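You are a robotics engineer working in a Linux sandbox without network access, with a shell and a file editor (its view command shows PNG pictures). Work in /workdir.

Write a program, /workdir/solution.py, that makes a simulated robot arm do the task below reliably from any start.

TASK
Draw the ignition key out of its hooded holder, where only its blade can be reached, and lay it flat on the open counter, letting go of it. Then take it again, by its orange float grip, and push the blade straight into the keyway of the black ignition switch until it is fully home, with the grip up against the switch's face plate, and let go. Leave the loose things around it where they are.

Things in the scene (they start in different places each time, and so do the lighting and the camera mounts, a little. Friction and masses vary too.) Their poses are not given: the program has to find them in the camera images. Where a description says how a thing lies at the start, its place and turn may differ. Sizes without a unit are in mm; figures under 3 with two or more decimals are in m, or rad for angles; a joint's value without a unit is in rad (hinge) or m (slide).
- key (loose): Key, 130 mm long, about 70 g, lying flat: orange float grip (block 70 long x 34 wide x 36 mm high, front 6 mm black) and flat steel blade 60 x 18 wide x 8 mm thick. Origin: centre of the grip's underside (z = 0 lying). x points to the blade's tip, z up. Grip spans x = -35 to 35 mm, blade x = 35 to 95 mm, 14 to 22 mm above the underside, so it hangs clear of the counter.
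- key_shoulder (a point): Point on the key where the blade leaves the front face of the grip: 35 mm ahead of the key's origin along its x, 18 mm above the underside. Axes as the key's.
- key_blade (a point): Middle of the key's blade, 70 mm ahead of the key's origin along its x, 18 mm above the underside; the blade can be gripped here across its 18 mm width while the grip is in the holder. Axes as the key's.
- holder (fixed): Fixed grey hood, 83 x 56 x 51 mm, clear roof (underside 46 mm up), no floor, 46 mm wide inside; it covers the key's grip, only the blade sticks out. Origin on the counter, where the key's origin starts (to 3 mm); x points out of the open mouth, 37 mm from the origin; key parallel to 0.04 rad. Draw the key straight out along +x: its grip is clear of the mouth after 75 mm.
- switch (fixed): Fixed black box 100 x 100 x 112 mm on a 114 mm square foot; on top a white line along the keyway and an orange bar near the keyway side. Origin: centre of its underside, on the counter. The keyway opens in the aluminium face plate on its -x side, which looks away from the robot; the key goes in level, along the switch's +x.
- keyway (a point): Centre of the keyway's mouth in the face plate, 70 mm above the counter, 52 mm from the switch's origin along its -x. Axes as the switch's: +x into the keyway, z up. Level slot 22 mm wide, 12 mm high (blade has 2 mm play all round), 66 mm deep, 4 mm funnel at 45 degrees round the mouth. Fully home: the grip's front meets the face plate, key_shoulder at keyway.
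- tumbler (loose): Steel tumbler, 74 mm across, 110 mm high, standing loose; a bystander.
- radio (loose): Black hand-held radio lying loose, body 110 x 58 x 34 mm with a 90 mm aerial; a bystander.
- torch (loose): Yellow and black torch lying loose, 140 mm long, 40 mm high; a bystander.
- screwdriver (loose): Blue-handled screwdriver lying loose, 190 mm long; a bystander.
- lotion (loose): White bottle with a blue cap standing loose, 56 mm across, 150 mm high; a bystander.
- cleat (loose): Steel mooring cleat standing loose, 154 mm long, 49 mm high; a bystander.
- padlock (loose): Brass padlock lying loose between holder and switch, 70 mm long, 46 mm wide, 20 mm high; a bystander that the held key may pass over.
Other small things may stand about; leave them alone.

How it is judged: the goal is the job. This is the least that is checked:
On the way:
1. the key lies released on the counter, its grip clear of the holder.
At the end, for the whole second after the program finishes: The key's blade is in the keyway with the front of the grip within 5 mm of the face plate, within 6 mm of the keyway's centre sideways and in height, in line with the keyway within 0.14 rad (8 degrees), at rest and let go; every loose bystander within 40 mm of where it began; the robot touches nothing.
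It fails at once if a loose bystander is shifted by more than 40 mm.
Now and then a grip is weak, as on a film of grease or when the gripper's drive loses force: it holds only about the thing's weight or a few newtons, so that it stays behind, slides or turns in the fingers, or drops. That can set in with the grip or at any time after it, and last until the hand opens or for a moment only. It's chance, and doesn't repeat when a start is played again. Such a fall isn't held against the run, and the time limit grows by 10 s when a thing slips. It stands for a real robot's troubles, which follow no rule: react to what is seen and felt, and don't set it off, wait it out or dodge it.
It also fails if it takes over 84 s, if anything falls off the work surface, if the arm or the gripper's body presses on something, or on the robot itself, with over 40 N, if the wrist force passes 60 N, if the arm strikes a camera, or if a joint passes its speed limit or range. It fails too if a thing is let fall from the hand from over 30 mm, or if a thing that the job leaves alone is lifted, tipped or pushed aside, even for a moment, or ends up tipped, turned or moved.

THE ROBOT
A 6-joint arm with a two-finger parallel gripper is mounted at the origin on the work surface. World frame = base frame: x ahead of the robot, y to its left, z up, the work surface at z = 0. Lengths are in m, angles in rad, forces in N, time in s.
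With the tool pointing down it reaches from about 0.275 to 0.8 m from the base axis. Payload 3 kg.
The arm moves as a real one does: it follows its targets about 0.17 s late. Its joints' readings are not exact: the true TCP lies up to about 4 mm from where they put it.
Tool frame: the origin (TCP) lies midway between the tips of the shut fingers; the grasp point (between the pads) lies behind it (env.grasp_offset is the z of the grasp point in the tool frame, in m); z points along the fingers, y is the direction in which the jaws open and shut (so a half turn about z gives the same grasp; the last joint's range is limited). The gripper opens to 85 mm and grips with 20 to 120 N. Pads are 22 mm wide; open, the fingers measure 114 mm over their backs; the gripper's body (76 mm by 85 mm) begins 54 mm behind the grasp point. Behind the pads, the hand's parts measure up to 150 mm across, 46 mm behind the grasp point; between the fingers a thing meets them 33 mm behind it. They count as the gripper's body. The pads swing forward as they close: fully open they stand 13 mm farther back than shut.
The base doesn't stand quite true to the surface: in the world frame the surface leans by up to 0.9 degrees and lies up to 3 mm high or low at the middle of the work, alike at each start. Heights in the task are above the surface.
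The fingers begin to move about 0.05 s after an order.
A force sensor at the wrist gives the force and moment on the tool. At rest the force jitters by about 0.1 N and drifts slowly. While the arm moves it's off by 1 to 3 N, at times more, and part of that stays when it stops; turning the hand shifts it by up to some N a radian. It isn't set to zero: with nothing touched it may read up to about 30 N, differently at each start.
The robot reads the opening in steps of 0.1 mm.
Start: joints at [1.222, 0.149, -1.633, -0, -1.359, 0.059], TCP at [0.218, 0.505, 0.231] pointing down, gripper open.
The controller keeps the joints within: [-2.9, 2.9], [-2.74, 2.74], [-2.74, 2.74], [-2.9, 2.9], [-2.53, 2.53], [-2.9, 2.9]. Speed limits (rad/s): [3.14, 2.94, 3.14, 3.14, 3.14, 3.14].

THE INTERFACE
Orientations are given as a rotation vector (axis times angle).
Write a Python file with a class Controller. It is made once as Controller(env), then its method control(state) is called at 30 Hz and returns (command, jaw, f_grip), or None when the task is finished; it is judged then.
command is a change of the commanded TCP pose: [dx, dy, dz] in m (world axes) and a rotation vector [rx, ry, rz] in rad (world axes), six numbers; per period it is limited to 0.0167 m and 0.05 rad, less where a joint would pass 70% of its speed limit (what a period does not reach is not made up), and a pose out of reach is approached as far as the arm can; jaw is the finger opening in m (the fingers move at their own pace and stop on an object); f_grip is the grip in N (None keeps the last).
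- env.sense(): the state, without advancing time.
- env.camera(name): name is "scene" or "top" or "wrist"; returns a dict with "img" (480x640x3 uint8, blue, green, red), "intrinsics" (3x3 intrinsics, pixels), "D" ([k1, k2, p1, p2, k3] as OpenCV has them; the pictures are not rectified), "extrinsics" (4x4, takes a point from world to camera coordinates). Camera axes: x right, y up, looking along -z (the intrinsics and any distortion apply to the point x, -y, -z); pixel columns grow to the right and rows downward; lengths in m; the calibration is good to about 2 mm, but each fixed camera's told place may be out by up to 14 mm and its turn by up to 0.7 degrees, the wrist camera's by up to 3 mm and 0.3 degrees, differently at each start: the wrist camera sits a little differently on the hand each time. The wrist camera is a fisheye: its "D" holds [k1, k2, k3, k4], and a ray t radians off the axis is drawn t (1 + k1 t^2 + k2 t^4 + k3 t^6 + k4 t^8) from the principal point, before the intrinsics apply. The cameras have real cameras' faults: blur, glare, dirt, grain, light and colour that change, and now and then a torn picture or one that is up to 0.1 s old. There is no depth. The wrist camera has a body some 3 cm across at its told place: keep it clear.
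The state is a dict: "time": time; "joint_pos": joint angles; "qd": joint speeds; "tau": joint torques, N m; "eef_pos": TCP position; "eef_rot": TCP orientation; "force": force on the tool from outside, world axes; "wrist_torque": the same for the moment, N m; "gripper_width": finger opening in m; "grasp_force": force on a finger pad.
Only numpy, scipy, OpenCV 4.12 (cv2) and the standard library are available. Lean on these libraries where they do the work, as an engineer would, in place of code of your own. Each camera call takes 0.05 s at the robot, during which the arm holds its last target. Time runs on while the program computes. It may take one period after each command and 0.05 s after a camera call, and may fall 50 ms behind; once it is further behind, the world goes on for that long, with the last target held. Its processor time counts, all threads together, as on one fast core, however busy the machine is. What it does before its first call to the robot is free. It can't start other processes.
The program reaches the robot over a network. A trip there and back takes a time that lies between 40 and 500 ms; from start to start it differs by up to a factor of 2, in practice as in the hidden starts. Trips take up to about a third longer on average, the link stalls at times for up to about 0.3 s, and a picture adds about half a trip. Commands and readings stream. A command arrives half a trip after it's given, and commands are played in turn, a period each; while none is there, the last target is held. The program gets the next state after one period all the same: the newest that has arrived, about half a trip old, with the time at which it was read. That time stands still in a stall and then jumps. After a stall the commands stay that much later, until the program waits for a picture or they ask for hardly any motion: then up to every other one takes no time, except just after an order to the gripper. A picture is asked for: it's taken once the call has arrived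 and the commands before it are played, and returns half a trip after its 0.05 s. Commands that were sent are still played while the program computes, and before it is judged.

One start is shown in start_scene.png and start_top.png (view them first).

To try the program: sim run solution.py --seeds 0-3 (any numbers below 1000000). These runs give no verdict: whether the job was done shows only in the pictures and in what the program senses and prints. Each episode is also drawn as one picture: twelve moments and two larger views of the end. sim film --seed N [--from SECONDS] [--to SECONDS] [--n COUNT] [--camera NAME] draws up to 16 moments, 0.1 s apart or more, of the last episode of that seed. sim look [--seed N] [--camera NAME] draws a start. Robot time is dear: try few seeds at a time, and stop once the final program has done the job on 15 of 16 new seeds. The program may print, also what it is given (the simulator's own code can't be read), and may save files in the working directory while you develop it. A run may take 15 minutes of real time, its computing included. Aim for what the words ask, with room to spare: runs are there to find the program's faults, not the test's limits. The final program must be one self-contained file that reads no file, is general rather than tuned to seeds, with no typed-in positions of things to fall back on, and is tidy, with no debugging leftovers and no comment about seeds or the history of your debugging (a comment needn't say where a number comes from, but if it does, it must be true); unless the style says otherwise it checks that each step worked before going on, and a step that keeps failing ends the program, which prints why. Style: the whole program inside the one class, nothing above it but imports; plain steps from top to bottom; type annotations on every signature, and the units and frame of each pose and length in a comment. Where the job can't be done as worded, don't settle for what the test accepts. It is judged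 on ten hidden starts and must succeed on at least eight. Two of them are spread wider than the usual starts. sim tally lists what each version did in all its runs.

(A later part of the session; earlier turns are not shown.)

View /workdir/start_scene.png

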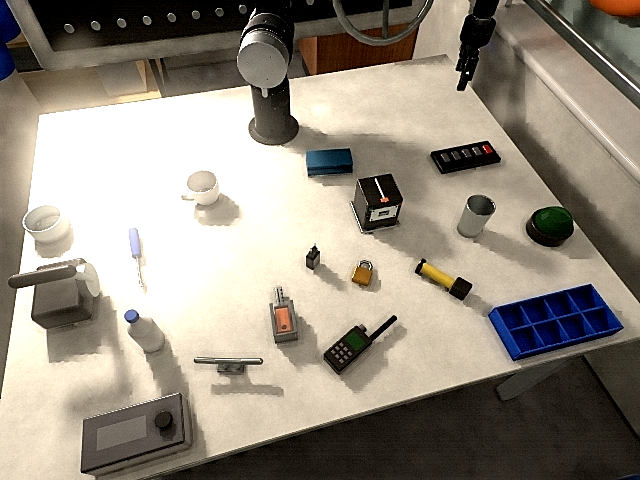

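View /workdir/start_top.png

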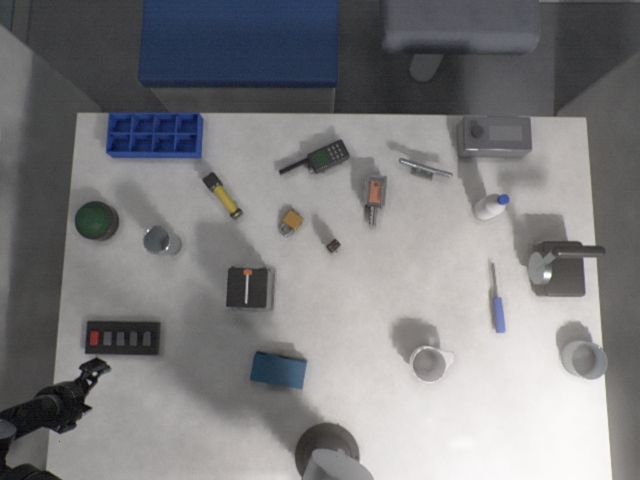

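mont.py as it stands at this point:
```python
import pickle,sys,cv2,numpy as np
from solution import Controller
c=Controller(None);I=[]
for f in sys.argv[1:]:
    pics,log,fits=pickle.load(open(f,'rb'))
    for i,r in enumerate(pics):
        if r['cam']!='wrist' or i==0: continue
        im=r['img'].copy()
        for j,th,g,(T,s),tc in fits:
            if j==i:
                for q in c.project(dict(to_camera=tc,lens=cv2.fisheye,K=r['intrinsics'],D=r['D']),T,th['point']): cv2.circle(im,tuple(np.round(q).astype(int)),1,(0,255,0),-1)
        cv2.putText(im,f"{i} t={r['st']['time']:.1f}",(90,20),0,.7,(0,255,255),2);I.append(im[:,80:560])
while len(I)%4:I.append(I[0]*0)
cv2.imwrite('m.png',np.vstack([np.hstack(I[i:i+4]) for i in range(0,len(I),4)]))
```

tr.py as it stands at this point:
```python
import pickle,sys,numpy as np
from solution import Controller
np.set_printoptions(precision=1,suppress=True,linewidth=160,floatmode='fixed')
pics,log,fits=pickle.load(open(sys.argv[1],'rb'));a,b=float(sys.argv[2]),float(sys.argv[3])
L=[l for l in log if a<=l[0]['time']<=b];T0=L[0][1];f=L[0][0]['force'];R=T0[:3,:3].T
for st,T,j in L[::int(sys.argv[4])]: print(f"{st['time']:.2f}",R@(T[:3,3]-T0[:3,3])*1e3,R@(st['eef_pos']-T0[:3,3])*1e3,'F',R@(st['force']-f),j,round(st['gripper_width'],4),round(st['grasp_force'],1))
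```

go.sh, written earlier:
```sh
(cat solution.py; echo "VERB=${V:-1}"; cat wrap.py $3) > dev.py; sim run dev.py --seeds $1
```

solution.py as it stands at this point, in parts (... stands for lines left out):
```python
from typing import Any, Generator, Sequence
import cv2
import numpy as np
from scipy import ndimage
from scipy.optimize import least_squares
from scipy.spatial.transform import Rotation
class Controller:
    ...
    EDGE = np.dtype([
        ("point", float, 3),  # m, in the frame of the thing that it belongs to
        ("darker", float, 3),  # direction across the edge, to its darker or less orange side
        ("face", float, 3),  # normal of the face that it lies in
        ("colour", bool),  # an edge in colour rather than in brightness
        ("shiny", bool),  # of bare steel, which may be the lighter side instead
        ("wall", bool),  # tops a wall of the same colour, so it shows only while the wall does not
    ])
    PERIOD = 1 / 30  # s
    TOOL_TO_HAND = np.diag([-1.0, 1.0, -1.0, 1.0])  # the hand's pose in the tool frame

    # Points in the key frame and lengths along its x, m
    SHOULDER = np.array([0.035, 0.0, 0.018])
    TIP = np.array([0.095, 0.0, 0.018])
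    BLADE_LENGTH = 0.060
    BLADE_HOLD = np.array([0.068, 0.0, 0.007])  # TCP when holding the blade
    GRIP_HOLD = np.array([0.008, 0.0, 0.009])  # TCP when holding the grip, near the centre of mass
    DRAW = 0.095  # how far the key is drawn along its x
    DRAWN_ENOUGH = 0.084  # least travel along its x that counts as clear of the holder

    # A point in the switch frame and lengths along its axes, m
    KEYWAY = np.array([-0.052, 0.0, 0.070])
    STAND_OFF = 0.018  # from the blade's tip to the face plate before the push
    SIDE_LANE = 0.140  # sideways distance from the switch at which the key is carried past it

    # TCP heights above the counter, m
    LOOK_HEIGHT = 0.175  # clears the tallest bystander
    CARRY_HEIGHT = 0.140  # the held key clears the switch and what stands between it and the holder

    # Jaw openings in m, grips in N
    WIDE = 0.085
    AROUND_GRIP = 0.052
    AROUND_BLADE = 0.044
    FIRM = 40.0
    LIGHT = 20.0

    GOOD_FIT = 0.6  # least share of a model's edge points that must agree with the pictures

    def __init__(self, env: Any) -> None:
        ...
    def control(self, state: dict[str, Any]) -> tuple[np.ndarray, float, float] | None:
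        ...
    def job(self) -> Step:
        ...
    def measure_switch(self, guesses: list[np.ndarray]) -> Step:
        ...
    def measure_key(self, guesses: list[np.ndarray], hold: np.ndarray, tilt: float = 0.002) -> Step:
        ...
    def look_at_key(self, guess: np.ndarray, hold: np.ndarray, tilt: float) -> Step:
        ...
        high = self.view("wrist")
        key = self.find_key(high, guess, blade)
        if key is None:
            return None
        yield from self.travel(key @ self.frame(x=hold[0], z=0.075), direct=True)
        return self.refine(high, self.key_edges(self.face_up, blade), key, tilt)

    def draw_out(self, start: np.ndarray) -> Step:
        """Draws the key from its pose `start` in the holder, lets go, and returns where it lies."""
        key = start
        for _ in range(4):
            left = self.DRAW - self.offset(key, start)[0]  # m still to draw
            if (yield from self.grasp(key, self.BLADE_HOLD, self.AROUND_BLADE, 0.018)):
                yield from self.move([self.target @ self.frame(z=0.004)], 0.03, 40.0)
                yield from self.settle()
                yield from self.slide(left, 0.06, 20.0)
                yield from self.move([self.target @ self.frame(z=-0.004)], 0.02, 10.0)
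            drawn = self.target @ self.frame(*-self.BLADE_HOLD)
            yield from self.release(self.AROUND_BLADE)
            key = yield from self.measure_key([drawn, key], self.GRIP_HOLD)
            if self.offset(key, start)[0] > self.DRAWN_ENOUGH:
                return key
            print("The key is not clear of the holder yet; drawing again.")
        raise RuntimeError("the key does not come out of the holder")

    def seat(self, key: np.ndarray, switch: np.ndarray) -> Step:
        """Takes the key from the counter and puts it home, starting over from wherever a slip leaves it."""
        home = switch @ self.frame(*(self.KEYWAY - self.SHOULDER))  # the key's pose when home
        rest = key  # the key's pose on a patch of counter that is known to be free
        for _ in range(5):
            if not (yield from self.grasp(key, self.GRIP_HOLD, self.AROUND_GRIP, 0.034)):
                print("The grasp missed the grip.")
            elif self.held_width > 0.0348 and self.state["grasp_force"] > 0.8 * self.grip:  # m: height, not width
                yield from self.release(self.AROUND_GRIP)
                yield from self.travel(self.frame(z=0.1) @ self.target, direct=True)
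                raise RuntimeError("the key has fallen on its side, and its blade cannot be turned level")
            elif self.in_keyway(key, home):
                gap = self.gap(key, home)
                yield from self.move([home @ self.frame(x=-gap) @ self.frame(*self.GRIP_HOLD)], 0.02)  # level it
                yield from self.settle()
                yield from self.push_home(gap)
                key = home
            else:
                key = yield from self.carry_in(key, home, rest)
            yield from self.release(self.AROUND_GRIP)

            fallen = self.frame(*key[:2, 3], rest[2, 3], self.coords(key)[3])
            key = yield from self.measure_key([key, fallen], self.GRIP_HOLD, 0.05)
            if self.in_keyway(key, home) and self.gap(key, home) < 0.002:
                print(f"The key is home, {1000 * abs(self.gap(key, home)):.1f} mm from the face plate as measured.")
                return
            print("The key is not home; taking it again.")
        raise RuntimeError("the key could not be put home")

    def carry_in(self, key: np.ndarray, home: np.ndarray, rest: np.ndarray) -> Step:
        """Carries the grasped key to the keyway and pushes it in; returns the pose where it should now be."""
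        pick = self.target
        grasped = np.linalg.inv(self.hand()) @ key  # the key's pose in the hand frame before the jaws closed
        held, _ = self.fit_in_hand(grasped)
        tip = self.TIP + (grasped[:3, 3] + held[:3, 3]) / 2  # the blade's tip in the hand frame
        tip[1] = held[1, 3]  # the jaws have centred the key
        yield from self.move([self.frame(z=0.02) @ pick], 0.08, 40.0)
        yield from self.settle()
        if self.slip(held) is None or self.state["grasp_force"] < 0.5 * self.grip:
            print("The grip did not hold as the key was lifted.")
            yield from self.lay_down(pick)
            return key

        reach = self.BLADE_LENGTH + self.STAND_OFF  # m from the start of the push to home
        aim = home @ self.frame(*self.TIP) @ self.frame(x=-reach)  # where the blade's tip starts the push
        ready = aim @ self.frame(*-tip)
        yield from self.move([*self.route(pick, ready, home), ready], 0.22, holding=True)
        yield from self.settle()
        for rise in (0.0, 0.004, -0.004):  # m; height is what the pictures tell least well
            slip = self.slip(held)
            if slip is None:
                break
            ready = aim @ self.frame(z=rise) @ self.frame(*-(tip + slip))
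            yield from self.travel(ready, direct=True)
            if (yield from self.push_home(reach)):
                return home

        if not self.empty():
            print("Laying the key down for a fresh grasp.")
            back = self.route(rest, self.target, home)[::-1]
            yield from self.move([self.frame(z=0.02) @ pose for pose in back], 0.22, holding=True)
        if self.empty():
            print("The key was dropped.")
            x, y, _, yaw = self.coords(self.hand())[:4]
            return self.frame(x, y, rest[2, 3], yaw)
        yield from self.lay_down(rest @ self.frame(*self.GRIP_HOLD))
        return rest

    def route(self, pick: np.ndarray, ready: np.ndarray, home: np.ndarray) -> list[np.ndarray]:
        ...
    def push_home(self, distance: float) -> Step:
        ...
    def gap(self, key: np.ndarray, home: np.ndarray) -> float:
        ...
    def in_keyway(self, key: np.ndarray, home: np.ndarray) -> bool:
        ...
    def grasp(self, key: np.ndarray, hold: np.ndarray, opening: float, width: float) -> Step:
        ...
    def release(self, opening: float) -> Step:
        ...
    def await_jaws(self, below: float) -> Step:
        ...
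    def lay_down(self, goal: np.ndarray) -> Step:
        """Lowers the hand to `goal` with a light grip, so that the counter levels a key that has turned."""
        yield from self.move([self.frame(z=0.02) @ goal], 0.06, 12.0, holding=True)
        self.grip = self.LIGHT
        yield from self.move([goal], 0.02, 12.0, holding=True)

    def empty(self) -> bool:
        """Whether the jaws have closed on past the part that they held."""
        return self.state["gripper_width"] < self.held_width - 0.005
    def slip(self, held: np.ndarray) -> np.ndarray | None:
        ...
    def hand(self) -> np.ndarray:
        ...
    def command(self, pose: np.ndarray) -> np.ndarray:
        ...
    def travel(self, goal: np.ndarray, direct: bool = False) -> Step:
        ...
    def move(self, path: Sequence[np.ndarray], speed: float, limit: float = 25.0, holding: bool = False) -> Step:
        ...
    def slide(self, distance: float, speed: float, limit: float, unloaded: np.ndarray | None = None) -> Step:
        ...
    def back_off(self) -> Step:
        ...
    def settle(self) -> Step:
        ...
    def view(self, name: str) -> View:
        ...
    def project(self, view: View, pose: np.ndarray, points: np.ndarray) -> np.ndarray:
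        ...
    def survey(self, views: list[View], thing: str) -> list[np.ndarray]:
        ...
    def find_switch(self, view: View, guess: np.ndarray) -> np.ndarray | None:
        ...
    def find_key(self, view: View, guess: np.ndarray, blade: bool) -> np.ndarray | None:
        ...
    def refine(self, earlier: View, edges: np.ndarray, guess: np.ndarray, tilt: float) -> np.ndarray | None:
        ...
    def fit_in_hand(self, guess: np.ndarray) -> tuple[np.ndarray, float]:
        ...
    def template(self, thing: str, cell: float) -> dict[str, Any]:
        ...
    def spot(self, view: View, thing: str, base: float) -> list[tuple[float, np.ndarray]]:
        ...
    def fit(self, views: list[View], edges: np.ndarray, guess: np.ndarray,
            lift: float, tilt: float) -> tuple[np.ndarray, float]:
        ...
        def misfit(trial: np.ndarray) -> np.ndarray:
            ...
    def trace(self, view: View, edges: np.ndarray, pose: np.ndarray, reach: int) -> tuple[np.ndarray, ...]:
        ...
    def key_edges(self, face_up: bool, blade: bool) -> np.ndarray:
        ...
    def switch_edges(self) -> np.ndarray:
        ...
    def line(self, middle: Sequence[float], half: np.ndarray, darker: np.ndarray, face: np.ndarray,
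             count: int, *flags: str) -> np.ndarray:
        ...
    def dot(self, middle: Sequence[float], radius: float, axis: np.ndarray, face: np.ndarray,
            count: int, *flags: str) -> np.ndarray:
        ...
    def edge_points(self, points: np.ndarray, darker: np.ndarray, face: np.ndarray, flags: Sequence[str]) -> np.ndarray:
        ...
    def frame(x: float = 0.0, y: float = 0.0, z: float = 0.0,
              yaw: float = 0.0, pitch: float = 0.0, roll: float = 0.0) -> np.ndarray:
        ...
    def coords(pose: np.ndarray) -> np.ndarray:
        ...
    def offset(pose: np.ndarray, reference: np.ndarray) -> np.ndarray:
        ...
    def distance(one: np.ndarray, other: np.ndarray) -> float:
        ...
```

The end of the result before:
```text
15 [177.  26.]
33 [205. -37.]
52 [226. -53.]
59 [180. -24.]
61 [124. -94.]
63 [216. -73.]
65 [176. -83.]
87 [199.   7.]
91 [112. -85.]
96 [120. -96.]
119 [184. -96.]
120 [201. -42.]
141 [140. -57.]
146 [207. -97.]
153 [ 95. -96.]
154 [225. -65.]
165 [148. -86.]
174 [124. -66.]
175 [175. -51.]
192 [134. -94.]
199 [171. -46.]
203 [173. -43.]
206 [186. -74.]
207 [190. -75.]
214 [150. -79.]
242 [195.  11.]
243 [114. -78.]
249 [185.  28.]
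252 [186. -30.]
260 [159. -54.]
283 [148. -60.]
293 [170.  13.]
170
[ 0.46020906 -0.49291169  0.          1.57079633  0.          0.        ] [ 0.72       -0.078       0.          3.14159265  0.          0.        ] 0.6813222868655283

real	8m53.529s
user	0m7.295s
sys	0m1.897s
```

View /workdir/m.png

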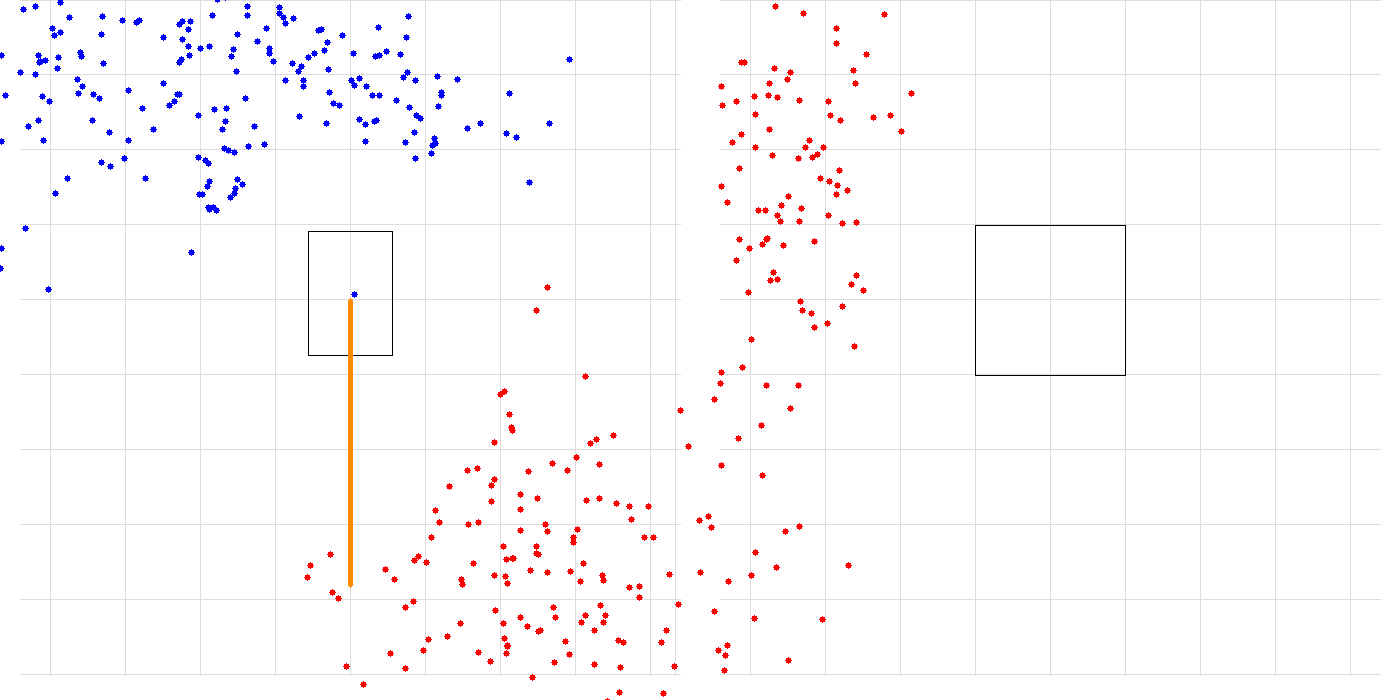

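```bash
cd /workdir; cp solution.py old2.py; python3 - <<'E'
s=open('solution.py').read()
def rep(a,b,n=1):
    global s
    assert s.count(a)==n,(a,s.count(a))
    s=s.replace(a,b)
rep('''    BLADE_HOLD = np.array([0.068, 0.0, 0.007])  # TCP when holding the blade
''','''    BLADE_HOLD = np.array([0.064, 0.0, 0.007])  # TCP when holding the blade, a finger's width from the hood
''')
rep('''    DRAW = 0.095  # how far the key is drawn along its x
    DRAWN_ENOUGH = 0.084  # least travel along its x that counts as clear of the holder
''','''
    # Lengths along the x of the key's pose at the start, m
    MOUTH = 0.037  # the holder's open end
    HALF_DRAWN = 0.046  # travel after which the front of the grip can be held
    DRAWN = 0.095  # travel at which the key is laid down
    CLEAR = 0.082  # least travel that counts as clear of the holder
''')
a=s.index("    def draw_out(");b=s.index("    def seat(")
s=s[:a]+'''    def draw_out(self, start: np.ndarray) -> Step:
        """Draws the key from its pose `start` in the holder, lets go, and returns where it lies.

        One long pull would sweep the wide hand through whatever stands in front of the holder, so the
        key is pulled halfway by its blade and the rest of the way by the front of its grip.
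        """
        key, veer = start, None
        for _ in range(5):
            out = self.MOUTH - self.offset(start @ self.frame(x=self.MOUTH), key)[0]  # m drawn so far
            hold = self.BLADE_HOLD - [out, 0.0, 0.0]  # key frame, m: as near the hood as the fingers fit
            if out < self.HALF_DRAWN - 0.005:
                hold[0] = max(hold[0], 0.050)
                end, opening, width = self.HALF_DRAWN, self.AROUND_BLADE, 0.018
            else:
                hold[0] = max(hold[0], self.GRIP_HOLD[0])
                end, opening, width = self.DRAWN, self.AROUND_GRIP, 0.034
            path = [self.drawn_pose(start, travel, veer or 0.0) for travel in np.linspace(out, end, 8)]

            if (yield from self.grasp(key, hold, opening, width)):
                skim = self.frame(*hold) @ self.frame(z=0.003)  # the hand in the key frame, just off the counter
                yield from self.move([pose @ skim for pose in path], 0.04, 35.0, holding=True)
            yield from self.release(opening)
            if veer is None:
                veer = yield from self.choose_veer(start)
            key = yield from self.measure_key([path[-1], key], self.GRIP_HOLD)
            if self.offset(key, start)[0] > self.CLEAR:
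                return key
            if self.distance(key, path[-1]) > 0.005:
                print("The key did not follow the pull; drawing again.")
        raise RuntimeError("the key does not come out of the holder")

    def drawn_pose(self, start: np.ndarray, travel: float, veer: float) -> np.ndarray:
        """The key's pose after `travel` (m) from `start`, swinging by `veer` (rad) about the holder's mouth.

        The swing grows only as fast as the part of the grip that is still under the hood allows.
        """
        yaw = np.interp(travel, [self.HALF_DRAWN, 0.070], [0.0, veer])
        return start @ self.frame(x=self.MOUTH, yaw=yaw) @ self.frame(x=travel - self.MOUTH)

    def choose_veer(self, start: np.ndarray) -> Step:
        """Looks at the counter in front of the key's pose `start`; returns the swing (rad) that keeps clearest."""
        yield from self.travel(start @ self.frame(x=0.22, z=self.LOOK_HEIGHT))
        view = self.view("wrist")
        light = view["light"] / np.median(view["light"][:280])
        clutter = np.maximum(0.5 - light, 0) + np.maximum(abs(view["warm"]) - 0.25, 0)  # darker than shadow, or coloured
        nearness = cv2.GaussianBlur(clutter, (0, 0), 13)
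        # Key frame, m: the end of the blade and the hand's knuckles, which stick out farthest.
        points = np.array([[0.080, 0, 0.018], [0.098, 0, 0.018], [0.020, 0.058, 0.075], [0.020, -0.058, 0.075]])

        def cost(veer: float) -> float:
            poses = [self.drawn_pose(start, travel, veer) for travel in np.linspace(0.080, self.DRAWN, 3)]
            pixels = np.vstack([self.project(view, pose, points) for pose in poses])
            return ndimage.map_coordinates(nearness, pixels.T[::-1], order=1, mode="nearest").max() + 0.01 * abs(veer)

        return min(np.linspace(-0.5, 0.5, 11), key=cost)

'''+s[b:]
rep('''        yield from self.move([self.frame(z=0.02) @ goal], 0.06, 12.0, holding=True)
        self.grip = self.LIGHT
        yield from self.move([goal], 0.02, 12.0, holding=True)
''','''        self.grip = self.LIGHT
        if self.target[2, 3] > goal[2, 3] + 0.03:  # a key that has slid down the pads hangs up to this much lower
            yield from self.move([self.frame(z=0.03) @ goal], 0.06, 10.0, holding=True)
            yield from self.settle()
        yield from self.move([goal], 0.007, 6.0, holding=True)
''')
rep("self.move([self.frame(z=0.02) @ pick], 0.08, 40.0)","self.move([self.frame(z=0.012) @ pick], 0.06, 40.0)")
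rep("AROUND_BLADE = 0.044","AROUND_BLADE = 0.040")
open('solution.py','w').write(s)
s=open('wrap.py').read()
s+='''    def choose_veer(s,*a):
        r=yield from super().choose_veer(*a); s.P('veer',round(r,2)); s.env.pics[-1]['start']=a[0]; return r
    def release(s,*a):
        F=np.array([l[0]['force'] for l in s.log[-45:]]);s.P('release dF',np.ptp(F,axis=0).round(1))
        return (yield from super().release(*a))
    def drawn_pose(s,*a):
        return super().drawn_pose(*a)
'''
open('wrap.py','w').write(s)
E
awk 'length>120{print FILENAME": "FNR}' solution.py; for s in 203 293 174; do V=0 sh go.sh $s; done; python3 mont.py $(ls -t d/r*.pk | head -3 | sed -n 2p)
```

View /workdir/m.png

```text
solution.py: 190
seed 203: ran (50.78 s, 2.81 s of it while the program computed)
  peaks (forces smoothed over 0.04 s; joint_speed as a share of its limit): {'wrist_N': 34.54, 'joint_speed': 0.2}
  printed:
     15.0 release dF [ 7.1  3.2 13.8]
     18.4 veer 0.1
     26.2 release dF [ 5.7  7.4 24.8]
     45.6 push True past home mm [ 0.  -0.5  1.3] Fmax [0.5 1.  0.6] [-14.8  -0.6  -2.4] end [-14.8   1.   -2.4]
     45.6 release dF [14.6  4.7  2.6]
     49.1 key-home [-0.1  0.2 -4.8] [ 0.005 -0.092  0.006]
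    The key is home, 0.3 mm from the face plate as measured.
    d/r29_29825_4887.pk
seed 203 drawn, picture: /workdir/pics/film_55_203.png
1 run
seed 293: ran (54.37 s, 2.67 s of it while the program computed)
  peaks (forces smoothed over 0.04 s; joint_speed as a share of its limit): {'wrist_N': 19.48, 'joint_speed': 0.23}
  printed:
     16.8 release dF [ 5.2  4.7 12.3]
     19.7 veer 0.0
     28.2 release dF [ 3.5  5.1 17. ]
     48.5 push True past home mm [-0.3 -0.7  0.7] Fmax [0.5 2.6 0.3] [-15.7  -0.4  -7.9] end [-15.7   2.6  -7.9]
     48.5 release dF [15.4  1.8  5.9]
     52.5 key-home [-0.4  0.4 -6.6] [ 0.011 -0.081  0.008]
    The key is home, 0.5 mm from the face plate as measured.
    d/r30_31247_5015.pk
seed 293 drawn, picture: /workdir/pics/film_56_293.png
1 run
seed 174: ran (52.54 s, 2.75 s of it while the program computed)
  peaks (forces smoothed over 0.04 s; joint_speed as a share of its limit): {'wrist_N': 38.18, 'joint_speed': 0.29}
  printed:
     11.2 fit 82 2 [ 0.6205 -0.1372 -0.0047  2.5245 -0.0002 -0.0001] 0.74
     15.3 release dF [ 3.7  2.3 12.4]
     18.5 veer -0.3
    The key did not follow the pull; drawing again.
     26.4 release dF [ 5.2  9.7 28.3]
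     46.2 push True past home mm [ 0.1 -0.3  2. ] Fmax [0.3 0.6 0.4] [-16.8  -0.6  -2.9] end [-16.8   0.   -2.9]
     46.2 release dF [16.6  4.4  3.1]
     48.9 find True [0.76, 0.6] [ 0.6863  0.3158  0.0502 -2.9269]
     50.8 key-home [-0.3  2.1 -4.5] [-0.022 -0.072  0.016]
    The key is home, 0.4 mm from the face plate as measured.
    d/r31_359_10145.pk
seed 174 drawn, picture: /workdir/pics/film_57_174.png
1 run
```

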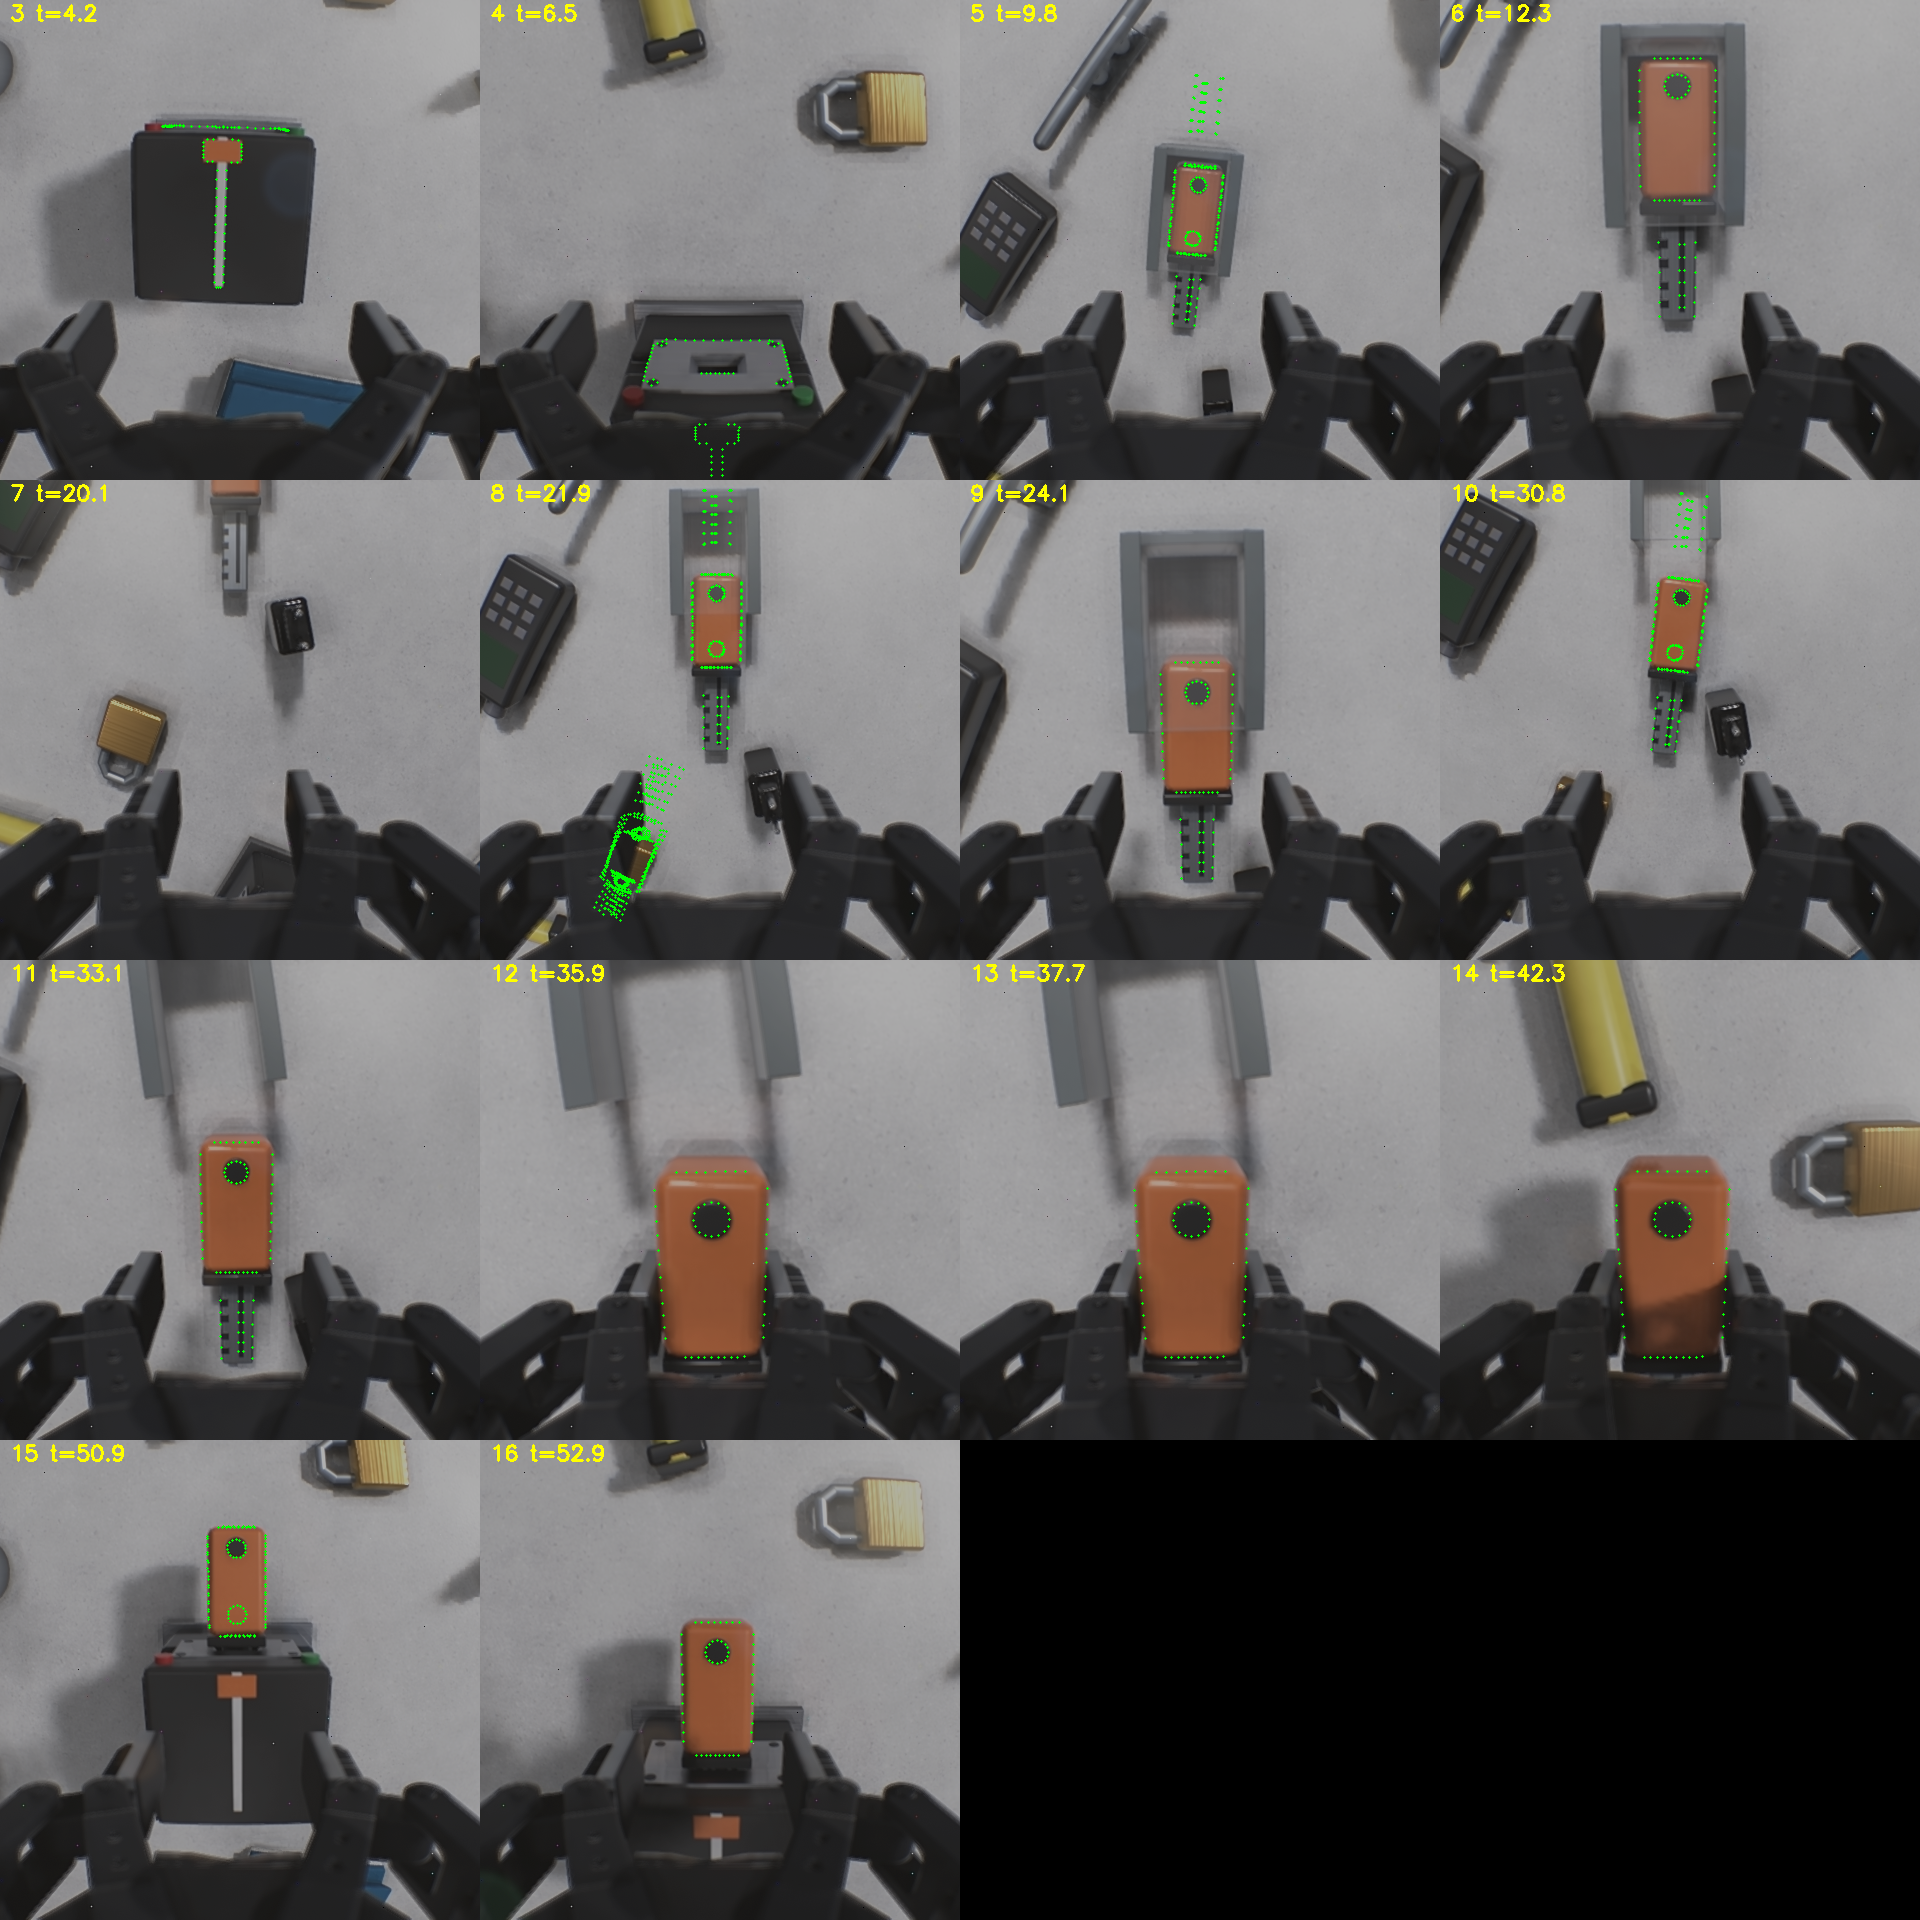

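```bash
cd /workdir; python3 tr.py d/r30_* 25.5 29.6 4; echo; python3 tr.py d/r31_* 23.8 27.8 4; echo; python3 tr.py d/r31_* 13 16.8 4; python3 mont.py d/r31_*
```

View /workdir/m.png

```text
25.52 [0.0 0.0 0.0] [-0.2 -0.2 16.1] F [0.0 0.0 0.0] 0.052 0.052 0.0
25.66 [0.0 0.0 0.0] [-0.0 -0.0  7.1] F [-0.1  0.6 -0.6] 0.052 0.052 0.0
25.79 [0.0 0.0 0.0] [0.0 0.1 2.0] F [-0.0  0.7 -0.3] 0.052 0.052 0.0
25.92 [0.0 0.0 0.0] [-0.0 -0.0  0.7] F [0.3 0.5 0.1] 0.0 0.052 0.0
26.05 [0.0 0.0 0.0] [-0.1 -0.2  0.8] F [0.4 0.5 0.1] 0.0 0.052 0.0
26.18 [0.0 0.0 0.0] [ 0.2 -0.4  0.7] F [0.1 0.5 0.1] 0.0 0.0449 0.0
26.32 [0.0 0.0 0.0] [ 0.1 -0.6  0.9] F [ 1.5  1.1 14.8] 0.0 0.0335 42.4
26.46 [0.0 0.0 0.0] [ 0.1 -0.6  0.9] F [ 1.8  0.9 15.0] 0.0 0.0335 42.3
26.58 [0.0 0.0 0.1] [ 0.1 -0.6  0.8] F [ 1.6  1.0 14.9] 0.0 0.0335 42.3
26.72 [0.1 0.3 2.1] [ 0.1 -0.6  0.8] F [ 1.9  0.9 15.1] 0.0 0.0335 42.3
26.85 [2.1 0.7 4.5] [ 0.1 -0.6  0.9] F [ 1.7  0.9 14.9] 0.0 0.0335 42.3
26.98 [6.4 0.9 5.5] [ 0.1 -0.6  0.8] F [ 1.6  1.0 15.0] 0.0 0.0335 42.3
27.11 [11.8  1.0  5.5] [ 0.1 -0.6  0.8] F [ 1.7  1.0 14.9] 0.0 0.0335 42.3
27.25 [17.1  1.0  5.5] [ 1.3 -0.3  0.9] F [-2.4 -0.2  9.5] 0.0 0.0335 41.8
27.38 [22.4  1.1  5.5] [5.8 1.0 0.8] F [-1.9 -0.1  7.2] 0.0 0.0335 41.4
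27.52 [27.8  1.2  5.5] [11.6  2.0  0.9] F [-1.5  0.5  6.4] 0.0 0.0335 41.2
27.65 [33.1  1.2  5.5] [17.0  2.2  0.7] F [-1.8  0.2  5.8] 0.0 0.0335 41.1
27.78 [38.4  1.3  5.5] [22.4  2.3  0.7] F [-1.9  0.6  4.9] 0.0 0.0335 41.1
27.92 [43.8  1.3  5.5] [27.8  2.5  0.7] F [-1.0  0.3  4.9] 0.0 0.0335 41.1
28.05 [47.9  1.4  5.5] [33.6  2.9  0.9] F [ 0.2  0.0 -1.4] 0.0 0.0335 40.3
28.18 [49.7  1.4  5.5] [38.9  2.4  2.9] F [ 0.1  0.7 -0.7] 0.0 0.0335 40.3
28.32 [49.8  1.4  5.5] [43.7  1.5  4.8] F [ 0.1  0.3 -1.1] 0.0 0.0335 40.3
28.43 [49.8  1.4  5.5] [47.3  1.2  5.6] F [ 0.0  0.4 -0.9] 0.0 0.0335 40.3
28.57 [49.8  1.4  5.5] [49.7  1.1  5.9] F [-0.1  0.3 -0.9] 0.052 0.0335 40.3
28.72 [49.8  1.4  5.5] [50.1  1.0  5.9] F [-0.1  0.3 -1.0] 0.052 0.0335 40.3
28.85 [49.8  1.4  5.5] [50.1  1.1  5.9] F [ 0.1  0.3 -0.2] 0.052 0.0359 0.0
28.98 [49.8  1.4  6.7] [50.1  1.0  6.0] F [-0.2  0.3 -0.3] 0.052 0.0518 0.0
29.12 [49.8  1.4 23.3] [50.1  1.0  6.0] F [ 0.2  0.3 -0.0] 0.052 0.052 0.0
29.25 [49.8  1.4 58.8] [50.1  1.0  6.1] F [-0.2  0.3 -0.1] 0.052 0.052 0.0
29.38 [ 49.8   1.4 101.5] [49.8  0.6  7.2] F [-0.4  0.4 -1.7] 0.052 0.052 0.0
29.52 [ 52.3   1.4 141.7] [51.2  2.9 20.0] F [-0.3  0.2 -1.0] 0.052 0.052 0.0

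23.81 [0.0 0.0 0.0] [ 0.3 -0.3  5.4] F [0.0 0.0 0.0] 0.052 0.052 0.0
23.96 [0.0 0.0 0.0] [ 0.3 -0.3  1.2] F [-0.3 -0.1  0.2] 0.052 0.052 0.0
24.09 [0.0 0.0 0.0] [ 0.1 -0.4  0.7] F [-0.1 -0.2  0.3] 0.0 0.052 0.0
24.23 [0.0 0.0 0.0] [ 0.1 -0.5  0.7] F [-0.3 -0.2  0.2] 0.0 0.0485 0.0
24.36 [0.0 0.0 0.0] [-0.1 -0.6  0.8] F [ 1.1 -1.1 11.2] 0.0 0.0334 42.0
24.48 [0.0 0.0 0.0] [-0.2 -0.6  0.9] F [ 1.2 -0.3 15.7] 0.0 0.0334 42.8
24.62 [-0.0  0.0 -0.0] [-0.2 -0.6  0.9] F [ 1.4 -0.4 15.8] 0.0 0.0334 42.8
24.76 [ 0.1 -1.4 -0.1] [-0.2 -0.6  0.8] F [ 1.2 -0.5 15.7] 0.0 0.0334 42.8
24.89 [ 1.9 -4.0 -0.2] [-0.2 -0.6  0.9] F [ 1.2 -0.5 15.5] 0.0 0.0334 42.8
25.02 [ 5.8 -6.5 -0.3] [-0.2 -0.7  0.9] F [-1.7  3.4 14.8] 0.0 0.0334 42.6
25.16 [10.6 -8.8 -0.3] [ 0.7 -2.3  0.9] F [-2.5  3.1 13.9] 0.0 0.0334 42.6
25.29 [ 15.0 -11.7  -0.3] [ 2.2 -5.3  0.8] F [-3.8  4.9 28.2] 0.0 0.0334 44.1
25.43 [ 19.2 -14.9  -0.3] [ 4.2 -8.5  0.8] F [-6.4  3.8 38.4] 0.0 0.0334 45.5
25.56 [ 23.6 -18.0  -0.3] [  8.6 -11.4   0.7] F [-6.3  3.0 36.5] 0.0 0.0334 45.4
25.69 [ 28.3 -20.4  -0.3] [ 13.1 -14.4   0.7] F [-6.1  3.6 36.9] 0.0 0.0334 45.4
25.82 [ 33.3 -22.1  -0.3] [ 17.4 -17.6   0.7] F [-5.5  3.9 36.7] 0.0 0.0334 45.4
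25.96 [ 38.4 -23.6  -0.3] [ 21.9 -20.4   0.6] F [-6.0  3.5 36.3] 0.0 0.0334 45.4
26.08 [ 43.4 -25.0  -0.3] [ 26.3 -22.5   0.6] F [-6.7  3.2 35.1] 0.0 0.0334 45.4
26.23 [ 46.7 -25.9  -0.2] [ 31.8 -24.3   0.5] F [-6.5  2.9 34.8] 0.0 0.0334 45.3
26.35 [ 47.7 -26.2  -0.2] [ 36.6 -25.7   0.5] F [-6.5  2.3 34.8] 0.0 0.0334 45.2
26.49 [ 47.7 -26.2  -0.2] [ 41.3 -26.9   0.4] F [-6.2  2.8 33.6] 0.0 0.0334 45.1
26.62 [ 47.7 -26.2  -0.2] [ 43.8 -27.6   0.4] F [-6.2  2.6 33.1] 0.0 0.0334 45.0
26.75 [ 47.7 -26.2  -0.2] [ 44.4 -27.8   0.4] F [-6.5  3.0 33.5] 0.0 0.0334 45.0
26.89 [ 47.7 -26.2  -0.2] [ 44.5 -27.8   0.4] F [-6.6  2.9 34.0] 0.0 0.0334 45.0
27.02 [ 47.7 -26.2  -0.2] [ 44.4 -27.8   0.4] F [-6.5  3.0 33.9] 0.0 0.0334 45.0
27.15 [ 47.7 -26.2  -0.2] [ 44.4 -27.8   0.4] F [-6.4  2.9 33.8] 0.0 0.0334 45.0
27.29 [ 47.7 -26.2  -0.2] [ 44.4 -27.8   0.4] F [-6.4  3.0 33.9] 0.0 0.0334 45.0
27.43 [ 47.7 -26.2  -0.2] [ 44.4 -27.8   0.4] F [-6.4  2.8 33.7] 0.052 0.0334 45.0
27.56 [ 47.7 -26.2  -0.2] [ 44.4 -27.9   0.4] F [-6.5  2.9 34.0] 0.052 0.0334 45.0
27.69 [ 47.7 -26.2  -0.2] [ 47.6 -26.3  -2.0] F [ 0.3 -0.4  0.8] 0.052 0.0467 0.0

13.00 [0.0 0.0 0.0] [ 0.6 -0.8  2.0] F [0.0 0.0 0.0] 0.04 0.04 0.0
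13.13 [0.0 0.0 0.0] [ 0.5 -0.8  0.7] F [-0.2 -0.3  0.4] 0.0 0.04 0.0
13.27 [0.0 0.0 0.0] [ 0.3 -0.9  0.7] F [-0.0 -0.2  0.2] 0.0 0.04 0.0
13.40 [0.0 0.0 0.0] [ 0.3 -0.9  0.7] F [-0.2 -0.4  0.2] 0.0 0.0317 0.0
13.53 [0.0 0.0 0.0] [ 0.2 -1.0  0.8] F [-0.2 -1.1  3.1] 0.0 0.017 41.9
13.66 [0.0 0.0 0.0] [ 0.2 -1.0  0.7] F [-0.1 -0.5  3.1] 0.0 0.017 41.9
13.80 [-0.0 -0.0  0.0] [ 0.3 -1.0  0.7] F [-0.1 -0.4  3.1] 0.0 0.017 41.9
13.93 [ 0.4 -0.0  1.1] [ 0.2 -1.0  0.7] F [-0.3 -0.5  3.2] 0.0 0.017 41.9
14.07 [ 2.9 -0.0  2.4] [ 0.2 -0.9  0.7] F [-0.1 -0.5  3.0] 0.0 0.017 41.9
14.19 [ 7.7 -0.0  3.0] [ 0.2 -1.0  0.7] F [-0.2 -0.5  3.0] 0.0 0.017 41.9
14.33 [13.0  0.0  3.0] [ 1.4 -0.2 -0.2] F [-3.2 -1.8 13.3] 0.0 0.017 43.1
14.47 [18.3  0.0  3.0] [ 4.3  1.3 -0.0] F [-2.7 -1.2 12.3] 0.0 0.017 42.9
14.59 [23.7  0.0  3.0] [ 8.2  3.4 -0.1] F [-3.0 -0.6 11.5] 0.0 0.017 42.9
14.73 [29.0  0.0  3.0] [13.8  4.1 -0.1] F [-3.1 -0.1 10.7] 0.0 0.017 42.8
14.87 [34.3  0.0  3.0] [19.1  4.2 -0.2] F [-2.4 -0.1 10.0] 0.0 0.017 42.8
15.00 [39.7  0.0  3.0] [24.5  4.3 -0.2] F [-2.6 -0.6 10.6] 0.0 0.017 42.7
15.13 [44.0  0.0  3.0] [30.0  4.2 -0.2] F [-2.6 -0.2  9.4] 0.0 0.017 42.7
15.26 [45.9  0.0  3.0] [35.1  4.2 -0.3] F [-2.7  0.4  9.7] 0.0 0.017 42.6
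15.40 [46.0  0.0  3.0] [40.4  4.3 -0.3] F [-2.4 -0.1  8.6] 0.0 0.017 42.6
15.53 [46.0  0.0  3.0] [43.8  4.3 -0.3] F [-2.6 -0.1  8.5] 0.0 0.017 42.5
15.67 [46.0  0.0  3.0] [45.0  4.2 -0.2] F [-2.5 -0.3  8.5] 0.0 0.017 42.5
15.80 [46.0  0.0  3.0] [45.1  4.2 -0.3] F [-2.5  0.1  8.7] 0.0 0.017 42.5
15.93 [46.0  0.0  3.0] [45.2  4.2 -0.3] F [-2.5 -0.2  8.3] 0.0 0.017 42.5
16.06 [46.0  0.0  3.0] [45.1  4.2 -0.3] F [-2.4 -0.2  8.4] 0.0 0.017 42.5
16.20 [46.0  0.0  3.0] [45.1  4.2 -0.3] F [-2.6 -0.2  8.3] 0.0 0.017 42.5
16.33 [46.0  0.0  3.0] [45.1  4.2 -0.3] F [-2.7 -0.2  8.4] 0.04 0.017 42.5
16.47 [46.0  0.0  3.0] [45.2  4.2 -0.3] F [-2.4 -0.1  8.3] 0.04 0.017 42.5
16.60 [46.0  0.0  3.0] [45.7  4.5 -0.7] F [-0.3 -0.4  0.1] 0.04 0.0253 0.0
16.73 [46.0 -0.0  4.2] [46.8  3.4 -0.4] F [ 0.0 -0.5 -0.2] 0.04 0.0399 0.0
```

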